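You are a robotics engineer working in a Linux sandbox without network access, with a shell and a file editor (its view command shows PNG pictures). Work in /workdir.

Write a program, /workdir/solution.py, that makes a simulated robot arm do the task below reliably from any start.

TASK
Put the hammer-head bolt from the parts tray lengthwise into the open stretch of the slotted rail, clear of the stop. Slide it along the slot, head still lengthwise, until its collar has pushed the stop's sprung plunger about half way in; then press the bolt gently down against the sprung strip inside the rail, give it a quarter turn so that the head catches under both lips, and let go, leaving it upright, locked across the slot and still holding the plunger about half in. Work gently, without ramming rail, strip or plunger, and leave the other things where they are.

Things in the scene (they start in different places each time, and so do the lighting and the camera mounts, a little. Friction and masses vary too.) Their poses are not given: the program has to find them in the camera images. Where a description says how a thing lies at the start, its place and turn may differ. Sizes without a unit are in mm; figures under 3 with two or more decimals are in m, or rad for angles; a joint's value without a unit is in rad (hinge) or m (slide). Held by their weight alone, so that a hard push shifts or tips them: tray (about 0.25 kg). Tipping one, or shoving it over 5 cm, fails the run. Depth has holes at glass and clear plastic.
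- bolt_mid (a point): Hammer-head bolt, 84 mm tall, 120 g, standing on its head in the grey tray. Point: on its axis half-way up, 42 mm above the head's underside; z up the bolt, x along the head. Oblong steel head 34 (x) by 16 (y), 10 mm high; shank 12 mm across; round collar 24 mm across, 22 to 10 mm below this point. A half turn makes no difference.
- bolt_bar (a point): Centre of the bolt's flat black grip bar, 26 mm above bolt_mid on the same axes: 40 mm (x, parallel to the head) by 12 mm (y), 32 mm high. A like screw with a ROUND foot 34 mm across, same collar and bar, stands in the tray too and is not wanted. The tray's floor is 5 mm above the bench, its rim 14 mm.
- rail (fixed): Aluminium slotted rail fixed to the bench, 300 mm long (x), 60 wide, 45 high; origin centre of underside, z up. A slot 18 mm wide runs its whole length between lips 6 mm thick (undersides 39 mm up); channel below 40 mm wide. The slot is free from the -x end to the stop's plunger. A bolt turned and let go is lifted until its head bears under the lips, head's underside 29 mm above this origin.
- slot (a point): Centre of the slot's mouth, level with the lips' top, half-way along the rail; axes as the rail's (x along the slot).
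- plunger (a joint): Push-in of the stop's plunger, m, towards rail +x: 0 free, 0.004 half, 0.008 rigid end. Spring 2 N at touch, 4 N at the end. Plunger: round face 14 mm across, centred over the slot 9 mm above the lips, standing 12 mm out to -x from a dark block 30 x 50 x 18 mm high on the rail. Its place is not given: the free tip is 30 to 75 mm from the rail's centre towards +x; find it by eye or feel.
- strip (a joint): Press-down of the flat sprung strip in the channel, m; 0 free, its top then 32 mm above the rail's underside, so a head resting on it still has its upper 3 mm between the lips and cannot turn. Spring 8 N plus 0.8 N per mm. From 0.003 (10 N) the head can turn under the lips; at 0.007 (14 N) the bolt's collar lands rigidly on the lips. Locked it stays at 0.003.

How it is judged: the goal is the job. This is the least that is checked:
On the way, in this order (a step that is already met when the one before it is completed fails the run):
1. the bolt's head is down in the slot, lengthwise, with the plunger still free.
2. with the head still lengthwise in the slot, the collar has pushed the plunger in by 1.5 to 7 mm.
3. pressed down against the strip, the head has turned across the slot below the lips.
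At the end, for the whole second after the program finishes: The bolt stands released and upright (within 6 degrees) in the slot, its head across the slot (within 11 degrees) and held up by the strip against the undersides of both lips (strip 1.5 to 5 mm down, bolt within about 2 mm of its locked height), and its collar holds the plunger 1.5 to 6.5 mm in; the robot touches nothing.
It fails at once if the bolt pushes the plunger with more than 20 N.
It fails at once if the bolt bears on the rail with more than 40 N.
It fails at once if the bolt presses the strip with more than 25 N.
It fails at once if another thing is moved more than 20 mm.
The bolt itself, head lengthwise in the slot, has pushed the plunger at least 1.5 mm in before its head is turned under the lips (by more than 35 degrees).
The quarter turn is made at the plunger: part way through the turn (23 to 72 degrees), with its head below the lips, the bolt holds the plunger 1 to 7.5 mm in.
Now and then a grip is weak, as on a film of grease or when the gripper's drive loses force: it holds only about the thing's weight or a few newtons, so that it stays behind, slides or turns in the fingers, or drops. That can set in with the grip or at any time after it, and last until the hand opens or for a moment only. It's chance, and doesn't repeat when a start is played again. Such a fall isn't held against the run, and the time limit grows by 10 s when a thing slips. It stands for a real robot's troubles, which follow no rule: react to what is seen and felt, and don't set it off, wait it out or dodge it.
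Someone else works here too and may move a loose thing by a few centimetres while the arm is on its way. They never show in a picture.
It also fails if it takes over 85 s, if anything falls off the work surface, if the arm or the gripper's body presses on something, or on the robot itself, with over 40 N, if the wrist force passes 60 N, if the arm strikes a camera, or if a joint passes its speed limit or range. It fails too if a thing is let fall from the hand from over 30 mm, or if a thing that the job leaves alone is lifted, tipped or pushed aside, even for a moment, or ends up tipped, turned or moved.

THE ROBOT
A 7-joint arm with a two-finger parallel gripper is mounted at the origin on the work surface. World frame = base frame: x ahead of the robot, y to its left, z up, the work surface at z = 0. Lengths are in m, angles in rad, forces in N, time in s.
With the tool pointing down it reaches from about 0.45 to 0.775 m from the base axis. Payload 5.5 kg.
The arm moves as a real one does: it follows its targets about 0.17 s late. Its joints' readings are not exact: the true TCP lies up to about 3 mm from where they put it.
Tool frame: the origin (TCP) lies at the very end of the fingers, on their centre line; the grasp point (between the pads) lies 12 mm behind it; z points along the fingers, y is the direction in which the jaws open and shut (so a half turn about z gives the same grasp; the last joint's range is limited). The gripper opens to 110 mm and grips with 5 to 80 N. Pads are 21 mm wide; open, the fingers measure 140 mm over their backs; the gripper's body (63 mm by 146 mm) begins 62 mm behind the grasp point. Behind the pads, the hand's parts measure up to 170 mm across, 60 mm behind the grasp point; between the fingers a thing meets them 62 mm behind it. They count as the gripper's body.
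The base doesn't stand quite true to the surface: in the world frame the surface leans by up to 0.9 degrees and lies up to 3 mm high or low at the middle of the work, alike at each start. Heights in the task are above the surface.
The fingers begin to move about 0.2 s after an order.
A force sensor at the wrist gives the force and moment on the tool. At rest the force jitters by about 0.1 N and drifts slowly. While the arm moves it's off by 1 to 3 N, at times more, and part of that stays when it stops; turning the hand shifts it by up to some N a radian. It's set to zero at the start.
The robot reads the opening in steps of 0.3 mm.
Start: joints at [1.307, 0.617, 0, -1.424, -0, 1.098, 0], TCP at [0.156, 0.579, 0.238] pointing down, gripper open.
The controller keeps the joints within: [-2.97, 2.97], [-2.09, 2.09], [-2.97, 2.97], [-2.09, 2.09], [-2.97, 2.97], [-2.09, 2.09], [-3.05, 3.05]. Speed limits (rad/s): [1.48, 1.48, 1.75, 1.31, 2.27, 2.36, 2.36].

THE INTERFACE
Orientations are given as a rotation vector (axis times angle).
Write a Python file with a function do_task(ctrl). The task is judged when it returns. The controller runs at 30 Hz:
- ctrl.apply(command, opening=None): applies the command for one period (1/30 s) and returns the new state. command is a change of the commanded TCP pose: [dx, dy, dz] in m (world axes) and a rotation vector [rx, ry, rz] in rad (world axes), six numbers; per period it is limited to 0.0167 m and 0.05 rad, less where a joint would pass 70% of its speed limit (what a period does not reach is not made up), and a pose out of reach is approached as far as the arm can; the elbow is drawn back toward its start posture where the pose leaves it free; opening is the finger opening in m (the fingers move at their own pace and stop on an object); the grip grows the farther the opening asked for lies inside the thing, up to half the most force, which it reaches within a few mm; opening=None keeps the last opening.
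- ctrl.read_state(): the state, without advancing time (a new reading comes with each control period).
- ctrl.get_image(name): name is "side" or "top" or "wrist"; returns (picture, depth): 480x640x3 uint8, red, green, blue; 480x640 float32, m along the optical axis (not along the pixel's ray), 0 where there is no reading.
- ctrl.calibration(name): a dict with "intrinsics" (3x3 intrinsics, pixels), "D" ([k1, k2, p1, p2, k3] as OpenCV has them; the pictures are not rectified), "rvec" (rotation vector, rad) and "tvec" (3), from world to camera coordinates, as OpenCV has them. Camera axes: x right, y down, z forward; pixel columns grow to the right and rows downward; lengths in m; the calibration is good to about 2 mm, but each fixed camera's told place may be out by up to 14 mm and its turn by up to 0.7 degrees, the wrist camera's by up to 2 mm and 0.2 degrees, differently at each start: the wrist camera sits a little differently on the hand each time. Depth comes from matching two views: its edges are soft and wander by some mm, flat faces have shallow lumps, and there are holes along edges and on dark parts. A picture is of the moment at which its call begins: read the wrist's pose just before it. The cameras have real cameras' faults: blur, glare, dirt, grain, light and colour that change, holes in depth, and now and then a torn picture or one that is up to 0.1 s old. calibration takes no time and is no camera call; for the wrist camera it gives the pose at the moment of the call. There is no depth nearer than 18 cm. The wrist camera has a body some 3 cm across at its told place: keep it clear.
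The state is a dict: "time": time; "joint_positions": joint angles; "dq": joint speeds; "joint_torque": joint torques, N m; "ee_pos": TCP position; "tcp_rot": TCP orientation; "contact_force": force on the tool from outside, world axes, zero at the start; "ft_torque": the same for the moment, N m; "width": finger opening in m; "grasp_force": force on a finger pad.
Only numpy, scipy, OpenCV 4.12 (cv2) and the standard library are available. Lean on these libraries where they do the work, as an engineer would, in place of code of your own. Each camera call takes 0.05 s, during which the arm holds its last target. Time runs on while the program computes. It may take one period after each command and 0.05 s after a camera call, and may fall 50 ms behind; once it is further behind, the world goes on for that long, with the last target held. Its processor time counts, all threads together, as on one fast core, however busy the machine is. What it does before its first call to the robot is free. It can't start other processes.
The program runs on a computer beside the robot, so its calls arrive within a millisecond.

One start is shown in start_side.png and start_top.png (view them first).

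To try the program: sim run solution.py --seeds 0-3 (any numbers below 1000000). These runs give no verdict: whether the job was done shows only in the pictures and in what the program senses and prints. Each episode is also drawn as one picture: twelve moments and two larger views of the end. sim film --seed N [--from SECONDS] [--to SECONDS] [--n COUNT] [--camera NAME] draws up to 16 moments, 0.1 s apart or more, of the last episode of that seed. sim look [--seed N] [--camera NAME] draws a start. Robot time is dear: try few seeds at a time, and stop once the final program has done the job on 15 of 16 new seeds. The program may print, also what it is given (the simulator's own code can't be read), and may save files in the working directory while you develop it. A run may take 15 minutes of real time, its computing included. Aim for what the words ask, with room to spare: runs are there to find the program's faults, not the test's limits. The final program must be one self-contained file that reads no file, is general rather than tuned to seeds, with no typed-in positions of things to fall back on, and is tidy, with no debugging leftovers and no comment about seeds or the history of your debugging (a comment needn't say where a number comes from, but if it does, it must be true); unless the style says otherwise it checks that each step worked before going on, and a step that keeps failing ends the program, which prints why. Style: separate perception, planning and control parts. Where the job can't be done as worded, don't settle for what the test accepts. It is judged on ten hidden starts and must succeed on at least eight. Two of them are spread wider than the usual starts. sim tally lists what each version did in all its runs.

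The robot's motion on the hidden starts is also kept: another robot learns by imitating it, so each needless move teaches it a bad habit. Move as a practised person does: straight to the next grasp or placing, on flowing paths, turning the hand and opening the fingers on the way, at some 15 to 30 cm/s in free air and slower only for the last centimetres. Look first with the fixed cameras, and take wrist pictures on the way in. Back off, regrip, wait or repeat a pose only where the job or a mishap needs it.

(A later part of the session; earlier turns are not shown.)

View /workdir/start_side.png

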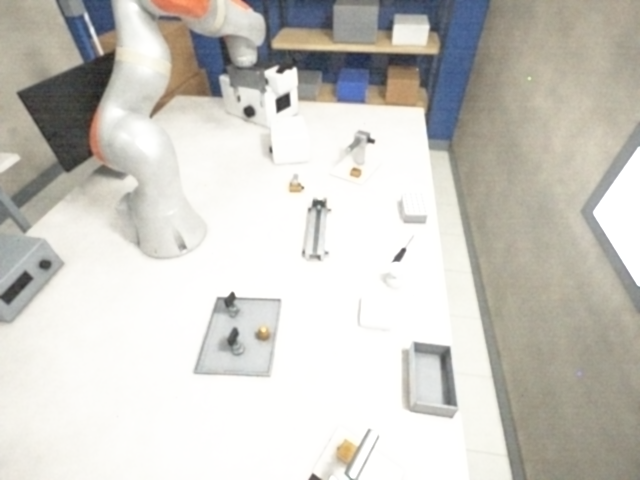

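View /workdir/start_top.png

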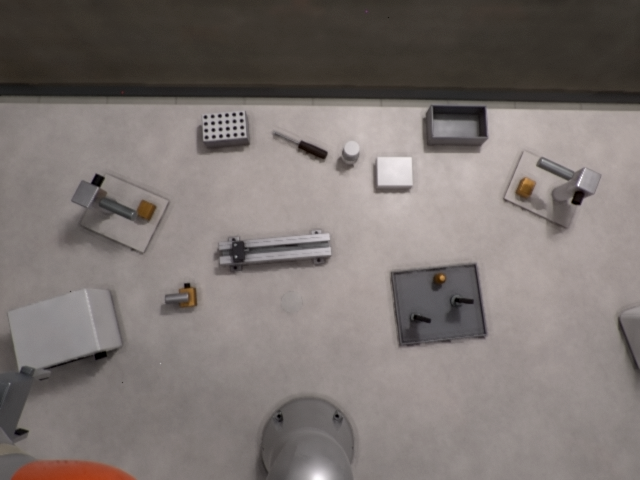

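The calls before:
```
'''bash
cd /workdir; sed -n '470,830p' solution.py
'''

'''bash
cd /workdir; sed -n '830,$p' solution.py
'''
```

```text
            frame, origin = placed(x)
            fits = np.abs(distances(x, cloud)) < 1.5
            along = (cloud[fits] - origin) @ frame[:, 2]
            if fits.mean() > 0.65 and np.mean(along < HEAD_HEIGHT) > 0.06 and np.mean(along > 0.052) > 0.25:
                return frame, origin
    return None


# --------------------------------------------------------------------------------------
# Planning
# --------------------------------------------------------------------------------------

LOOK_HEIGHT = 0.21               # TCP above the bench when the tray comes into view
SEARCH_HEIGHT = 0.24             # TCP above the bench when looking for a dropped bolt
HOVER_HEIGHT = 0.15              # TCP above a bolt's foot: its bar is still in depth range
CARRY_HEIGHT = 0.11              # head above the bench: clears the other screw
AIM_HEIGHT = 0.068               # head above the bench for the last look at the stop
ENTRY = -28 * MM                 # collar short of the plunger's tip where the head goes in
PUSH = PLUNGER_HALF_IN + 0.7 * MM    # the arm yields and the bolt settles back a little
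GLIDE = 0.8 * MM                 # head above the strip while it slides
PRESS = 4.7 * MM                 # between 3 mm (free to turn) and 7 mm (collar on the lips)
EASED = 3.7 * MM                 # nearly up to the lips, so that letting go is soft
WRIST_RANGE = 2.95               # of the last joint
WRIST_SPARE = 0.35               # kept in hand, when a grasp is first chosen, for corrections


def neutral_yaw(spot):
    """The hand's yaw over a spot with the last joint at zero."""
    return np.arctan2(spot[1], spot[0]) - np.pi


def reachable_yaw(yaw, spot, wanted, period=np.pi, spare=WRIST_SPARE):
    """Of the yaws that are a period apart, the one in the wrist's range that is nearest a wanted one."""
    neutral = neutral_yaw(spot)
    options = neutral + wrap(yaw - neutral, period) + period * np.array([0, -1, 1])
    options = options[np.abs(options - neutral) <= max(WRIST_RANGE - spare, abs(options[0] - neutral))]
    return options[np.abs(options - wanted).argmin()]


def hand_over(foot, height, wanted_yaw, spare=WRIST_SPARE):
    """The hand pose on a screw's axis, jaws across its bar."""
    pose = shifted(foot, z=height)
    pose[3] = reachable_yaw(foot[3], foot, wanted_yaw, spare=spare)
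    return pose


def viewpoint(bench, spot, height, yaw):
    """The hand pose from which the wrist camera has a spot in clear view."""
    return shifted(bench.pose(spot[:2], height, yaw), x=0.035)


def choose_bolt(screws, surveyed):
    """The screw seen to have a hammer head, or else the surveyed one that is not the round one."""
    if not screws:
        return None
    best = max(screws, key=lambda screw: screw.oblong)
    if best.oblong > 0.35:
        return best
    worst = min(screws, key=lambda screw: screw.oblong)
    if worst.oblong > -0.6:
        return None
    if best.oblong > -0.3:
        return best
    same, *others = sorted(surveyed, key=lambda foot: np.linalg.norm(foot[:2] - worst.pose[:2]))
    if not others or np.linalg.norm(same[:2] - worst.pose[:2]) > 0.035:
        return None
    pose = np.r_[others[0][:3] + worst.pose[:3] - same[:3], others[0][3], worst.pose[4:]]
    return Screw(pose, worst.height, 0.0, BOLT_HEIGHT)


class Slot:
    """Places in the slot: `push` is the collar's way past the free plunger's tip."""

    def __init__(self, stop):
        self.stop = stop
        self.origin = shifted(stop, x=-BLOCK_HALF[0] - PLUNGER_OUT - COLLAR_RADIUS)
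        # Lengthwise, with the wrist camera on the stop's side.
        self.yaw = reachable_yaw(stop[3] + np.pi, stop, 0.0, 2 * np.pi)

    def hand(self, push, height, yaw=None, side=0.0):
        """The hand pose that puts the held bolt's underside at a height above the bench."""
        pose = shifted(self.origin, push, side, height + GRIP_HEIGHT)
        pose[3] = self.yaw if yaw is None else yaw
        return pose

    def held_at(self, hand):
        """Push, side and height of the bolt held by a hand."""
        return local(self.origin, hand[:3]) - [0, 0, GRIP_HEIGHT]

    def place_of(self, bolt):
        """Push, side and height of a bolt that was seen."""
        return local(self.origin, bolt.pose[:3])

    def twist(self, yaw):
        """How far a bar or hand is turned from lengthwise, 0 to a quarter turn."""
        return abs(wrap(yaw - self.yaw, np.pi))

    def across_yaw(self, yaw):
        """Where the quarter turn ends: on the way it has begun, else toward the wrist's middle."""
        wanted = yaw if self.twist(yaw) > np.radians(8) else neutral_yaw(self.stop)
        options = yaw + wrap(self.yaw + np.pi / 2 - yaw, np.pi) + np.pi * np.array([0, -1, 1])
        options = options[np.abs(options - yaw) < np.radians(100)]
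        return options[np.abs(options - wanted).argmin()]

    def contains(self, bolt):
        push, side, _ = self.place_of(bolt)
        return -0.22 < push < 0.015 and abs(side) < 8 * MM and 22 * MM < bolt.height < 37 * MM

    def shortfall(self, bolt):
        """What keeps a bolt from being locked as wanted, or None."""
        push, side, _ = self.place_of(bolt)
        if not self.contains(bolt):
            return "the bolt is not in the slot"
        if self.twist(bolt.pose[3]) < np.radians(83):
            return "the head is not across the slot"
        if abs(bolt.height - LOCKED_HEIGHT) > 1.8 * MM or abs(side) > 4 * MM:
            return "the head does not bear squarely under the lips"
        if abs(push - PLUNGER_HALF_IN) > 1.7 * MM:
            return f"the plunger is {push / MM:.1f} mm in"
        return None


def joints_allow(path):
    """Whether the arm, elbow up, can follow straight legs between hand poses within its ranges."""
    shoulder, upper, fore, hand = 0.36, 0.42, 0.40, 0.284
    for pose in np.vstack([np.linspace(start, end, 10) for start, end in zip(path, path[1:])]):
        tool = rotation(pose) @ FLIP
        wrist = pose[:3] - hand * tool[:, 2] - [0, 0, shoulder]
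        bend = np.arccos(np.clip((wrist @ wrist - upper ** 2 - fore ** 2) / (2 * upper * fore), -1, 1))
        pitch = np.arctan2(np.hypot(*wrist[:2]), wrist[2]) + np.arctan2(upper * np.sin(bend), fore + upper * np.cos(bend))
        forearm = Rotation.from_euler("ZY", [np.arctan2(wrist[1], wrist[0]), pitch]).as_matrix()
        q5, q6, q7 = Rotation.from_matrix(forearm.T @ tool).as_euler("ZYZ")
        if not (0.35 < bend < 2.02 and 0.25 < q6 < 1.98 and abs(q5) < 2.0 and abs(q7) < WRIST_RANGE - 0.1):
            return False
    return True


def hand_is_clear(pose, opening, obstacles):
    """Whether fingers, hand, camera and wrist miss the obstacle points at a pose and on the way in."""
    x, y, z = local(pose, obstacles).T
    fingers = (abs(x) < 0.0115) & (abs(abs(y) - opening / 2 - 0.007) < 0.01) & (z > 0)
    body = (abs(x) < 0.038) & (abs(y) < 0.09) & (z > 0.065)
    camera = (abs(x + 0.055) < 0.035) & (abs(y) < 0.05) & (z > 0.11)
    wrist = (np.hypot(x, y) < 0.085) & (z > 0.17)
    return np.sum(fingers | body | camera | wrist) < 8


def clear_spots(bench, obstacles, near):
    """Foot poses of flat, fully seen places where the bolt can be stood, nearest first."""
    spots = []
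    heights = bench.height(obstacles)
    for offset in sorted(product(np.arange(-4, 5) * 0.03, repeat=2), key=np.linalg.norm):
        xy = near[:2] + offset
        gaps = obstacles[:, :2] - xy
        around = np.linalg.norm(gaps, axis=1) < 0.05
        if around.sum() < 300 or not 0.45 < np.linalg.norm(xy) < 0.72:
            continue
        filled = np.histogram2d(*gaps[around].T, 4, [[-0.024, 0.024]] * 2)[0] > 0
        low, floor, high = np.percentile(heights[around], [1, 50, 99.5])
        if filled.all() and high - low < 4.5 * MM and floor < 8 * MM:
            spots.append(bench.pose(xy, floor, 0))
    return spots


@dataclass
class Righting:
    """Hand poses that pick a lying bolt up and put it down better."""
    above_pick: np.ndarray
    pick: np.ndarray
    raised: np.ndarray
    above_put: np.ndarray
    put: np.ndarray
    withdrawn: np.ndarray
    hover: np.ndarray
    spot: np.ndarray      # where the bolt then is

    OPENING = 50 * MM


def plan_righting(frame, origin, points, bench, hand):
    """Take the bar by its narrow sides with the hand leaning one way; stand it up leaning the other.

    Where the arm cannot lean that way, the plan only lays the bolt down again, turned to suit.
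    """
    def pose_of(matrix, position):
        yaw, b, a = Rotation.from_matrix(matrix).as_euler("zyx")
        return np.r_[position, neutral_yaw(position) + wrap(yaw - neutral_yaw(position)), b, a]

    def aloft(pose):
        return np.r_[pose[:2], 0.17, pose[3:]]

    obstacles = points[bolt_distance((points - origin) @ frame) > 4 * MM]
    middle = origin + frame[:, 2] * BOLT_HEIGHT / 2
    spots = clear_spots(bench, obstacles, middle)[:12]
    options = []
    for lean, side, outward in product(np.radians([55, 45, 65, 75, 95]), (1, -1), (0, 11 * MM)):
        up = np.array([0, np.sin(lean), np.cos(lean)])
        grasp = np.column_stack([np.cross([side, 0, 0], up), [side, 0, 0], up])      # in the bolt's frame
        tcp = np.array([0, PAD_HALF_WIDTH * abs(up[2]) - 3.5 * MM, BAR_MID + outward - PAD_HALF_WIDTH * np.sin(2 * lean)])
        pick = pose_of(frame @ grasp, origin + frame @ tcp)
        if not (hand_is_clear(pick, Righting.OPENING, obstacles) and joints_allow([hand, shifted(pick, z=0.06), pick])):
            continue
        for spot, yaw in product(spots, np.radians(np.arange(0, 360, 30))):
            spot = shifted(spot, yaw=yaw)
            if lean < np.pi / 2:
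                put, cost = pose_of(rotation(spot) @ grasp, place(spot, tcp)), 3 * abs(lean - 0.9)
            elif 0 < rotation(spot)[:2, :2] @ frame[:2, 2] @ spot[:2] < 0.6 * np.linalg.norm(spot[:2]):
                from_middle = pick[:3] - middle + [0, 0, 11 * MM]
                put, cost = pose_of(rotation(spot) @ rotation(pick), place(spot, from_middle)), 20
            else:
                continue
            cost += 200 * outward + np.linalg.norm(pick[3:] - hand[3:]) + np.linalg.norm(put[3:] - pick[3:])
            options.append((cost + 8 * np.linalg.norm(put[:2] - pick[:2]), pick, put, spot))
    for _, pick, put, spot in sorted(options, key=lambda option: option[0]):
        plan = Righting(shifted(pick, z=0.06), pick, aloft(pick), aloft(put), put,
                        shifted(put, z=0.05) + [0, 0, 0.03, 0, 0, 0], hand_over(spot, HOVER_HEIGHT + 0.01, put[3]), spot)
        if (joints_allow([put, plan.above_put, plan.raised, pick]) and joints_allow([put, plan.withdrawn, plan.hover])
                and hand_is_clear(put, Righting.OPENING, obstacles)):
            return plan
    return None


# --------------------------------------------------------------------------------------
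# Control
# --------------------------------------------------------------------------------------

class Stroke:
    """A displacement with smooth ramps up and down; overlapping strokes add up."""

    def __init__(self, start, change, duration, ramp, delay, swing):
        self.start, self.change, self.duration, self.swing = start, change, duration, swing
        self.ramp = min(ramp / duration, 0.5)
        self.clock = -delay

    def offset(self, ahead=0.0):
        u = min(max((self.clock + ahead) / self.duration, 0.0), 1.0)
        v = min(u, 1 - u)
        r = min(v / self.ramp, 1.0)
        share = (self.ramp * (r ** 3 - r ** 4 / 2) + max(v - self.ramp, 0.0)) / (1 - self.ramp)
        share = share if u < 0.5 else 1 - share
        offset = share * self.change
        if self.swing:                                   # round the base, not across it
            first = complex(*self.start[:2])
            spot = first * (complex(*(self.start + self.change)[:2]) / first) ** share - first
            offset[:2] = spot.real, spot.imag
        return offset


class Follower:
    """Predicts the hand's pose from the targets sent, to notice way that the controller cut off."""

    DELAY, LAG = 0.069, 0.087        # fitted to the arm's recorded response

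    def __init__(self, time, pose):
        self.times, self.targets = deque([time], maxlen=8), deque([pose], maxlen=8)
        self.expected = pose
        self.wary_until = time

    def lost_way(self, time, target, pose):
        """Take in one period; returns how far the controller's target is from ours."""
        period = time - self.times[-1]
        self.times.append(time)
        self.targets.append(target)
        heard = [np.interp(time - self.DELAY - period / 2, self.times, axis) for axis in np.transpose(self.targets)]
        self.expected = heard + (self.expected - heard) * np.exp(-period / self.LAG)
        error = pose - self.expected
        weights = [1, 1, 1, 0.1, 0.1, 0.1]
        excess = np.linalg.norm(error * weights) - 0.03 * np.linalg.norm((target - pose) * weights)
        if excess > 1.8 * MM:
            self.wary_until = time + 1.0
        if time >= self.wary_until or excess < 0.3 * MM:
            return np.zeros(6)
        self.expected = pose
        self.targets = deque((sent + error for sent in self.targets), maxlen=8)
        return error


class Arm:
    """Moves the hand along overlapping strokes and keeps its senses."""

    def __init__(self, ctrl):
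        self.ctrl = ctrl
        self.state = ctrl.read_state()
        self.sent = np.zeros(6)
        self.sent = self.pose
        self.goal = self.sent.copy()
        self.follower = Follower(self.state["time"], self.sent)
        self.strokes = []
        self.opening = None
        self.wrenches = deque([np.zeros(6)], maxlen=6)
        self.pad_forces = deque([0.0], maxlen=3)
        self.zero = np.zeros(6)

    @property
    def pose(self):
        """The measured hand pose."""
        tool = Rotation.from_rotvec(self.state["tcp_rot"]).as_matrix()
        yaw, b, a = Rotation.from_matrix(tool @ FLIP).as_euler("zyx")
        return np.r_[self.state["ee_pos"], self.sent[3] + wrap(yaw - self.sent[3]), b, a]

    @property
    def time_left(self):
        return max([stroke.duration - stroke.clock for stroke in self.strokes], default=0.0)

    @property
    def holds(self):
        """Whether the closed fingers have something between them."""
        return self.state["width"] > 8 * MM and max(self.pad_forces) > 0.05

    def wrench(self, samples=1):
        """Mean outside force and moment on the hand since the last tare, in world axes."""
        return np.mean(list(self.wrenches)[-samples:], axis=0) - self.zero

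    def tare(self):
        self.zero = np.mean(self.wrenches, axis=0)

    def trim(self):
        """For the next moment, in free air, make up even a little lost way."""
        self.follower.wary_until = self.state["time"] + 0.8

    def move(self, goal, speed, ramp=0.5, delay=0.0, at_least=0.0, spin=1.25, swing=False):
        """Add the stroke that takes the hand on from its present goal to a new one."""
        change = goal - self.goal
        cruise = max(np.linalg.norm(change[:3]) / speed, np.linalg.norm(change[3:]) / spin)
        duration = max(cruise + ramp if cruise > ramp else 2 * np.sqrt(cruise * ramp), at_least, 0.15)
        self.strokes.append(Stroke(self.goal, change, duration, ramp, delay, swing))
        self.goal = goal.copy()

    def halt(self):
        """Drop all strokes and hold the pose the hand is in."""
        self.strokes, self.goal = [], self.pose

    def coast(self):
        """Drop all strokes and let the hand glide to the last target sent."""
        self.strokes, self.goal = [], self.sent.copy()

    def _target(self, ahead):
        return self.goal + sum(stroke.offset(ahead) - stroke.change for stroke in self.strokes)

    def tick(self):
        """One control period. The strokes slow down together where the wrist could not follow."""
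        target = self._target(TICK)
        step = target - self.sent
        swung = np.angle(complex(*target[:2]) / complex(*self.sent[:2]))
        load = max(np.linalg.norm(step[:3]) / 0.0125, np.linalg.norm(step[3:]) / 0.048,
                   abs(step[3] - swung) / 0.05, 1.0)
        target = self.sent + step / load
        for stroke in self.strokes:
            stroke.clock += TICK / load
        self.strokes = [stroke for stroke in self.strokes if stroke.clock < stroke.duration]
        turn = Rotation.from_matrix(rotation(target) @ rotation(self.sent).T).as_rotvec()
        self.state = self.ctrl.apply(np.r_[target[:3] - self.sent[:3], turn], self.opening)
        self.sent = target + self.follower.lost_way(self.state["time"], target, self.pose)
        self.wrenches.append(np.r_[self.state["contact_force"], self.state["ft_torque"]])
        self.pad_forces.append(self.state["grasp_force"])

    def run(self, until=None, lead=0.0, settle=0.0):
        """Go on until `lead` before or `settle` after the strokes end; True if `until` came first."""
        rest = round(settle / TICK)
        while self.time_left > lead or rest > 0:
            if not self.strokes:
```

```text
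            if not self.strokes:
                rest -= 1
            self.tick()
            if until is not None and until():
                return True
        return False

    def wait(self, seconds, until=None):
        """Go on for a time; True if `until` came first."""
        for _ in range(round(seconds / TICK)):
            self.tick()
            if until is not None and until():
                return True
        return False

    def feel_down(self, threshold):
        """Follow the strokes until the held thing is pushed up (True) or lost, and halt there."""
        stopped = self.run(until=lambda: self.wrench()[2] > threshold or not self.holds, settle=0.2)
        if stopped:
            self.halt()
        return stopped and self.holds

    def grip(self):
        """Close the fingers; returns the opening at which they gripped firmly, or None."""
        self.opening = 0.0
        firm = self.wait(1.0, until=lambda: self.state["grasp_force"] > 25)
        self.wait(0.07)
        return self.state["width"] if firm else None

    def release(self, opening):
        """Open the fingers and wait until they are clear of what they held."""
        self.opening = opening
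        clear = min(self.state["width"] + 12 * MM, opening - 2 * MM)
        self.wait(1.0, until=lambda: self.state["width"] > clear)


class Eyes:
    """Takes pictures and keeps the wrist camera's calibration and the bench's plane."""

    def __init__(self, ctrl, arm):
        self.ctrl, self.arm = ctrl, arm
        self.mount_error = np.zeros(3)
        self.depth_scale = 1.0
        self.bench = None

    def fixed(self, name):
        return View(Camera(self.ctrl.calibration(name)), *self.ctrl.get_image(name), None)

    def wrist_camera(self):
        self.arm.state = self.ctrl.read_state()
        return Camera(self.ctrl.calibration("wrist"), rotation(self.arm.pose) @ FLIP @ self.mount_error)

    def wrist(self):
        camera, hand = self.wrist_camera(), self.arm.pose
        colour, depth = self.ctrl.get_image("wrist")
        view = View(camera, colour, depth / self.depth_scale, hand)
        self.bench = fit_bench(view.cloud(step=12), 1.5 * MM) or self.bench
        return view

    def rescale(self, measured, true):
        """Correct the depth's scale from a height that is known."""
        self.depth_scale = np.clip(self.depth_scale * measured / true, 0.975, 1.025)

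    def sees(self, points):
        """Which points are in the part of the wrist picture that the hand leaves free."""
        camera = self.wrist_camera()
        x, y, z = ((np.reshape(points, (-1, 3)) - camera.centre) @ camera.rot.T).T
        beyond_fingers = (np.abs(x) < 0.68 * z) & (y > -0.52 * z) & (y < 0.06 * z)
        between_fingers = (x > -0.33 * z) & (x < 0.03 * z) & (y > 0) & (y < 0.29 * z)
        return beyond_fingers | (between_fingers & (self.arm.state["width"] > 0.1))


# --------------------------------------------------------------------------------------
# The job
# --------------------------------------------------------------------------------------

class Job:
    ATTEMPTS = 6
    APPROACH_OPENING = 60 * MM
    GRASP_OPENING = 32 * MM

    def __init__(self, ctrl):
        self.arm = Arm(ctrl)
        self.eyes = Eyes(ctrl, self.arm)
        self.slot = None
        self.tall = None
        self.last_place = None       # where the bolt was last seen or held

    def run(self):
        """Do the job; returns the locked bolt as last seen."""
        survey = self.look_round()
        bolt = self.fly_to_tray(survey)
        for _ in range(self.ATTEMPTS):
            trouble = None
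            try:
                self.work_on(bolt)
            except Mishap as mishap:
                trouble = str(mishap)
            bolt = self.let_go_and_look()
            shortfall = self.slot.shortfall(bolt)
            if shortfall is None:
                return bolt
            trouble = trouble or shortfall
            print(f"{self.arm.state['time']:.1f} s: {trouble}; taking the bolt again")
        raise GiveUp(f"the bolt is not locked after {self.ATTEMPTS} attempts: {trouble}")

    def work_on(self, bolt):
        """All the steps that are left, from wherever the bolt stands."""
        bolt = self.reach_for(bolt)
        self.take_hold()
        if not self.slot.contains(bolt):
            self.lift(bolt)
            rest = self.seat(sag=self.carry())
        else:
            rest = self.slot.held_at(self.arm.goal)[2]
        if self.slot.twist(self.arm.goal[3]) < np.radians(8):
            push = self.slide(rest)
        else:
            rest, push = rest + STRIP_TOP - LOCKED_HEIGHT, PUSH
        self.press(rest)
        self.turn(push, rest)

    # -- finding things ------------------------------------------------------------------

    def look_round(self):
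        """Find rail and screws from above, and calibrate the wrist camera on the open fingers."""
        best = None
        for _ in range(4):
            best = survey_bench(self.eyes.fixed("top")) or best
            if best is not None and len(best.screws) == 2:
                break
        if best is None:
            raise GiveUp("the top camera does not show the rail and a screw")
        self.eyes.bench, self.slot, self.tall = best.bench, Slot(best.stop), best.tall
        for _ in range(4):
            error = camera_mount_error(self.eyes.wrist())
            if error is not None:
                self.eyes.mount_error = error
                break
        return best

    def fly_to_tray(self, survey):
        """Head for the screws, and tell the bolt from the other as soon as one is in view."""
        arm, eyes = self.arm, self.eyes
        middle = np.mean(survey.screws, axis=0)
        yaw = np.mean([reachable_yaw(foot[3], foot, self.slot.yaw) for foot in survey.screws])
        arm.move(viewpoint(survey.bench, middle, LOOK_HEIGHT, yaw), 0.24, ramp=0.7, swing=True)
        ends = np.array([[foot[:3], foot[:3] + [0, 0, BOLT_HEIGHT]] for foot in survey.screws])
        arm.run(until=lambda: arm.time_left < 1.4 and eyes.sees(ends).reshape(-1, 2).all(1).any())
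        for tries in range(10):
            screws = find_screws(eyes.wrist(), eyes.bench, middle, 0.16)
            bolt = choose_bolt(screws, survey.screws)
            if bolt is not None:
                eyes.rescale(np.mean([screw.tallness for screw in screws]), BOLT_HEIGHT)
                return bolt
            if tries in (5, 7):                          # the feet are hidden: look from another side
                yaw += 0.8 * np.sign(neutral_yaw(middle) - yaw)
                arm.move(viewpoint(survey.bench, middle, SEARCH_HEIGHT, yaw), 0.15)
                arm.run()
            arm.wait(0.25)
        raise GiveUp("no screw in the tray shows a hammer head")

    def sight_bolt(self, near, reach):
        """The standing hammer-head bolt near a place, from a wrist picture, or None."""
        screws = find_screws(self.eyes.wrist(), self.eyes.bench, near, reach)
        screws = [screw for screw in screws if screw.oblong > -0.3 or self.slot.contains(screw)]
        return min(screws, key=lambda screw: np.linalg.norm(screw.pose[:2] - near[:2]) - 0.04 * screw.oblong, default=None)

    def sight_stop(self, view):
        """Update the slot from a wrist picture; returns how far that moved it (height counts less), or None."""
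        found = find_stop(view, self.eyes.bench, self.slot.stop)
        if found is None:
            return None
        stop, block_top = found
        self.eyes.rescale(block_top, BLOCK_TOP)
        before, self.slot = self.slot, Slot(stop)
        return np.linalg.norm((self.slot.hand(ENTRY, 0) - before.hand(ENTRY, 0))[:3] * [1, 1, 0.4])

    def let_go_and_look(self):
        """Open the hand, draw it up and see where the bolt stands."""
        arm, eyes = self.arm, self.eyes
        near = self.last_place
        on_rail = eyes.bench.height(near[:3]) > 0.02     # in the tray the other screw may be close
        arm.release(self.APPROACH_OPENING if on_rail else self.GRASP_OPENING)
        if np.linalg.norm(arm.goal[:2] - near[:2]) < 0.015:
            height = max(eyes.bench.height(near[:3]) + HOVER_HEIGHT - eyes.bench.height(arm.goal[:3]), 0)
            arm.move(shifted(arm.goal, z=height), 0.16, ramp=0.4)
            arm.run(lead=0.3)
            arm.opening = self.APPROACH_OPENING
            arm.run(settle=0.1)
            for _ in range(2):
                bolt = self.sight_bolt(near, 0.06)
                if bolt is not None:
                    return bolt
                arm.wait(0.1)
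        return self.search(near)

    def search(self, near):
        """Look for the bolt from higher up, and stand it on its head if it has fallen over."""
        arm, eyes = self.arm, self.eyes
        arm.opening = FULL_OPENING
        for ahead, aside in ((0, 0), (0, 0), (0, 0), (0.13, 0), (-0.12, 0), (0.04, 0.13), (0.04, -0.13)):
            yaw = reachable_yaw(arm.goal[3], near, arm.goal[3])
            pose = shifted(viewpoint(eyes.bench, near, SEARCH_HEIGHT, yaw), ahead, aside)
            arm.move(np.r_[arm.goal[:2], pose[2], arm.goal[3:]], 0.16)
            arm.move(pose, 0.16, delay=max(arm.time_left - 0.7, 0), spin=0.6)
            arm.run(settle=0.3)
            view, centre = eyes.wrist(), shifted(pose, x=-0.05)
            for bolt in find_screws(view, eyes.bench, centre, 0.2):
                if bolt.oblong > 0.3 or self.slot.contains(bolt):
                    return bolt
            points = view.cloud(step=2).reshape(-1, 3)
            points = points[np.isfinite(points[:, 2])]
            lying = find_lying_bolt(points, eyes.bench, centre)
            if lying is None:
                continue
            out_of_sight = self.tall[~eyes.sees(self.tall)]
            plan = plan_righting(*lying, np.vstack([points, out_of_sight]), eyes.bench, arm.goal)
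            if plan is None:
                raise GiveUp("the bolt has fallen over where the hand cannot stand it up")
            near = self.set_right(plan)
            bolt = self.sight_bolt(near, 0.04)
            if bolt is not None:
                return bolt
        raise GiveUp("the bolt is not to be seen standing or lying flat near where it was lost")

    def set_right(self, plan):
        """Carry out a righting plan; returns the place where the bolt should now be."""
        arm = self.arm
        arm.opening = plan.OPENING
        arm.move(plan.above_pick, 0.15, spin=0.6)
        arm.run(settle=0.3)
        arm.tare()
        arm.move(shifted(plan.pick, z=0.02), 0.06, ramp=0.3)
        arm.move(plan.pick, 0.02, ramp=0.2, delay=arm.time_left - 0.25)
        if arm.run(until=lambda: np.linalg.norm(arm.wrench()[:3]) > 6, settle=0.2):
            arm.halt()
        width = arm.grip()
        if width is None or abs(width - 2 * BAR_HALF[0]) > 3 * MM:
            arm.release(plan.OPENING)
            arm.move(plan.above_pick, 0.1)
            arm.run()
            return plan.pick
        arm.move(plan.raised, 0.15)
        arm.move(plan.above_put, 0.15, delay=arm.time_left - 0.5, spin=0.6)
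        arm.move(plan.put + [0, 0, 0.01, 0, 0, 0], 0.1, delay=arm.time_left - 0.4)
        arm.run(settle=0.3)
        if not arm.holds:
            arm.opening = plan.OPENING
            return plan.spot
        arm.tare()
        arm.move(plan.put - [0, 0, 0.008, 0, 0, 0], 0.01, ramp=0.2)
        arm.feel_down(3)
        arm.release(self.APPROACH_OPENING)
        arm.move(plan.withdrawn, 0.1, ramp=0.4)
        arm.move(plan.hover, 0.12, delay=arm.time_left - 0.25, spin=0.6)
        arm.run(settle=0.3)
        return plan.spot

    # -- picking up ----------------------------------------------------------------------

    def reach_for(self, bolt):
        """Bring the open fingers round the bar, following the bolt in wrist pictures."""
        arm = self.arm

        def over(screw, height):
            return hand_over(screw.pose, height, arm.goal[3], spare=0.0)

        hover = over(bolt, HOVER_HEIGHT) if self.slot.contains(bolt) else hand_over(bolt.pose, HOVER_HEIGHT, self.slot.yaw)
        for _ in range(3):
            arm.move(hover, 0.2, at_least=arm.time_left)
            if arm.time_left > 0.6:
                arm.run(lead=0.5)
                bolt = self.sight_bolt(bolt.pose, 0.07) or bolt
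                arm.move(over(bolt, HOVER_HEIGHT), 0.1, ramp=0.3, at_least=arm.time_left)
            arm.opening = self.APPROACH_OPENING
            arm.run(lead=0.22)
            arm.move(over(bolt, GRIP_HEIGHT), 0.11)
            arm.wait(0.5)
            seen = self.sight_bolt(bolt.pose, 0.07)
            bolt = seen or bolt
            self.last_place = bolt.pose
            grasp = over(bolt, GRIP_HEIGHT)
            if seen and np.linalg.norm((grasp - arm.goal)[:2]) < 8 * MM and abs(grasp[3] - arm.goal[3]) < 0.25:
                break
            arm.coast()
            hover = over(bolt, HOVER_HEIGHT)
        else:
            raise Mishap("the bolt is not where it was seen")
        arm.move(grasp, 0.04, ramp=0.2)
        arm.opening = self.GRASP_OPENING
        arm.trim()
        arm.tare()
        if arm.run(until=lambda: arm.wrench()[2] > 7):
            arm.halt()
            raise Mishap("a finger landed on something")
        return bolt

    def take_hold(self):
        """Close on the bar; a grip that does not come up to force is made once more."""
        self.arm.wait(0.07)
        self.arm.tare()
        width = self.arm.grip()
        if width is None and self.arm.state["width"] > 8 * MM:
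            self.arm.release(self.GRASP_OPENING)
            width = self.arm.grip()
        if width is None or abs(width - 2 * BAR_HALF[1]) > 2 * MM:
            raise Mishap("the fingers have no firm hold of the bar")

    def lift(self, bolt):
        """Start upward and check on the way that the bolt comes along."""
        arm = self.arm
        start = arm.goal
        arm.move(shifted(start, z=12 * MM), 0.04, ramp=0.25)
        arm.move(shifted(start, z=max(CARRY_HEIGHT - bolt.height, 0.05)), 0.18, ramp=0.45, delay=0.3)
        arm.wait(0.5)
        sag = sag_in_hand(self.eyes.wrist())
        if sag < 3 * MM and not arm.run(until=lambda: not arm.holds, lead=0.45):
            return
        arm.halt()
        arm.wait(0.3)
        if arm.state["width"] > 8 * MM:
            gap = arm.goal[2] - start[2] - sag_in_hand(self.eyes.wrist())
            arm.tare()
            arm.move(shifted(arm.goal, z=-max(gap - MM, 0)), 0.02, ramp=0.2)
            arm.feel_down(4)
        raise Mishap("the bolt stayed behind in the fingers")

    # -- into the slot -------------------------------------------------------------------

    def keep_going(self, seconds, until=lambda: False):
        """Go on for a time with the bolt in the air, and stop if it drops."""
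        arm = self.arm
        trail = deque([arm.pose], maxlen=3)
        arm.wait(seconds, until=lambda: trail.append(arm.pose) or not arm.holds or until())
        self.last_place = shifted(trail[0], z=-GRIP_HEIGHT)
        if not arm.holds:
            arm.coast()
            raise Mishap("the bolt fell from the fingers")

    def carry(self):
        """Swing over to the slot and come down toward it, until two pictures agree on the stop.

        Returns how low the bolt hangs in the fingers.
        """
        arm, eyes = self.arm, self.eyes
        over = self.slot.hand(ENTRY, AIM_HEIGHT)
        arm.move(np.r_[over[:2], arm.goal[2], over[3:]], 0.25, ramp=0.6, swing=True)
        arrival = arm.time_left
        arm.move(over, 0.1, delay=max(arrival - 0.6, 0), at_least=1.3)
        self.keep_going(arrival - 0.6)
        self.keep_going(0.7, until=lambda: eyes.sees(self.slot.stop[:3] + [0, 0, BLOCK_TOP]).all())
        self.sight_stop(eyes.wrist())
        arm.move(self.slot.hand(ENTRY, AIM_HEIGHT), 0.1, ramp=0.25, at_least=0.4)
        self.keep_going(0.7)
        arm.trim()
        sure = 0
        for _ in range(10):
            view = eyes.wrist()
            moved = self.sight_stop(view)
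            if moved is not None:
                arm.move(self.slot.hand(ENTRY, AIM_HEIGHT), 0.05, ramp=0.2, at_least=0.3)
                sure += 1
                if sure >= 2 and moved < 0.6 * MM:
                    return np.clip(sag_in_hand(view), -8 * MM, 18 * MM)
            self.keep_going(0.13)
        raise GiveUp("the wrist camera does not show the stop clearly")

    def seat(self, sag):
        """Lower the head into the slot until it feels the strip; returns the height of that."""
        arm, slot = self.arm, self.slot
        arm.tare()
        for side in np.array([0, 1, -1, 2, -2]) * MM:
            arm.move(slot.hand(ENTRY, LIP_TOP + sag + 4 * MM, side=side), 0.05, ramp=0.25)
            arm.move(slot.hand(ENTRY, STRIP_TOP + sag - 4 * MM, side=side), 0.013, ramp=0.2,
                     delay=max(arm.time_left - 0.2, 0) + 0.4 * (side != 0))
            touched = arm.feel_down(4)
            height = slot.held_at(arm.pose)[2]
            self.last_place = shifted(slot.origin, x=ENTRY, z=STRIP_TOP)
            if not touched:
                raise Mishap("the bolt gave way in the fingers at the strip")
            if sag < 4 * MM and height - sag < STRIP_TOP + 4 * MM:
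                self.slot = Slot(shifted(slot.stop, y=side))
                return height
            if height - sag_in_hand(self.eyes.wrist()) < STRIP_TOP + 7 * MM:
                self.unload()
                raise Mishap("the bolt has slid down in the fingers")
        raise GiveUp("the head keeps landing on the lips")

    # -- locking -------------------------------------------------------------------------

    def plunger_force(self, samples=1):
        """The push on the collar along the slot; the moment shows it more finely than the force."""
        return self.arm.wrench(samples)[3:] @ rotation(self.slot.stop)[:, 1] / SENSOR_LEVER

    def unload(self):
        """Rise until the strip no longer pushes on the bolt."""
        arm = self.arm
        arm.move(shifted(arm.goal, z=PRESS + MM), 0.008, ramp=0.1)
        arm.run(until=lambda: arm.wrench()[2] < 1.5, settle=0.2)
        arm.halt()

    def back_off(self, why):
        """Leave the bolt where it can stand by itself, off the plunger if lengthwise, and raise."""
        arm, slot = self.arm, self.slot
        arm.halt()
        push, _, height = slot.held_at(arm.goal)
        if slot.twist(arm.goal[3]) < np.radians(20):
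            lengthwise = arm.goal[3] + wrap(slot.yaw - arm.goal[3], np.pi)
            arm.move(slot.hand(push, height, lengthwise), 0.01, ramp=0.2, spin=0.5)
            arm.run(settle=0.1)
            self.unload()
            push = min(push - 6 * MM, -8 * MM)
            arm.move(slot.hand(push, slot.held_at(arm.goal)[2], lengthwise), 0.02, ramp=0.2)
            arm.run(settle=0.1)
        self.last_place = shifted(slot.origin, x=push, z=STRIP_TOP)
        raise Mishap(why)

    def slide(self, rest):
        """Slide up to the plunger and push it half way in from where it is felt; returns the push."""
        arm, slot = self.arm, self.slot
        yaw = arm.goal[3] + wrap(slot.yaw - arm.goal[3], np.pi)
        height = rest + GLIDE
        arm.move(slot.hand(slot.held_at(arm.goal)[0], height, yaw), 0.02, ramp=0.1)
        arm.move(slot.hand(-5 * MM, height, yaw), 0.04, ramp=0.3, delay=0.1, at_least=0.6)
        arm.move(slot.hand(PUSH - 2 * MM, height, yaw), 0.009, ramp=0.2, delay=arm.time_left - 0.25)

        def strained():
            return np.linalg.norm(arm.wrench(2)[:2]) > 9

        if arm.wait(0.55, until=strained):
            self.back_off("the head jams in the slot")
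        arm.tare()
        felt = arm.run(until=lambda: self.plunger_force() > 1.1 or strained(), settle=0.2)
        touch = slot.held_at(arm.pose)[0] - 0.2 * MM         # it is felt within the last period
        if not felt or abs(touch) > 2 * MM:
            self.back_off("the plunger is not felt where the collar should meet it")
        push = touch + PUSH
        arm.move(slot.hand(push, height, yaw), 0.009, ramp=0.1)
        jammed = arm.run(until=strained, settle=0.1)
        if jammed or not 2.1 < self.plunger_force(3) < 5.5:
            self.back_off("the plunger does not push back as it should")
        return push

    def press(self, rest):
        """Press the head down against the strip until it is below the lips."""
        arm, slot = self.arm, self.slot
        push, side, start = slot.held_at(arm.goal)
        loaded = min(start, rest) - 1.2 * MM

        def amiss():
            force = arm.wrench(2)[2]
            return force > 19 or (force < 6 and slot.held_at(arm.pose)[2] < loaded)

        arm.move(slot.hand(push, rest - PRESS, arm.goal[3], side), 0.009, ramp=0.2)
        bad = arm.run(until=amiss, settle=0.17)
        if bad or arm.wrench(3)[2] < 9:
            self.back_off("the bolt does not hold the strip down")

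    def turn(self, push, rest):
        """Turn the pressed head across the slot and ease it up toward the lips."""
        arm, slot = self.arm, self.slot
        across = slot.across_yaw(arm.goal[3])
        arm.move(slot.hand(push, rest - PRESS, across), 0.008, ramp=0.45, spin=1.0)
        arm.move(slot.hand(push, rest - EASED, across), 0.005, ramp=0.15, delay=max(arm.time_left - 0.25, 0))

        def amiss():
            wrench = arm.wrench(2)
            return not 6 < wrench[2] < 20 or np.linalg.norm(wrench[:2]) > 22 or abs(wrench[5]) > 0.3

        bad = arm.run(until=amiss, settle=0.07)
        if bad:
            self.back_off("the head does not turn freely under the lips")
        self.last_place = shifted(slot.origin, x=push, z=LOCKED_HEIGHT)


def do_task(ctrl):
    try:
        job = Job(ctrl)
        bolt = job.run()
        print(f"Done: the head is locked {np.degrees(job.slot.twist(bolt.pose[3])):.0f} degrees across the slot, "
              f"{bolt.height / MM:.1f} mm up, with the plunger {job.slot.place_of(bolt)[0] / MM:.1f} mm in.")
    except GiveUp as reason:
        print(f"Stopped: {reason}.")
```

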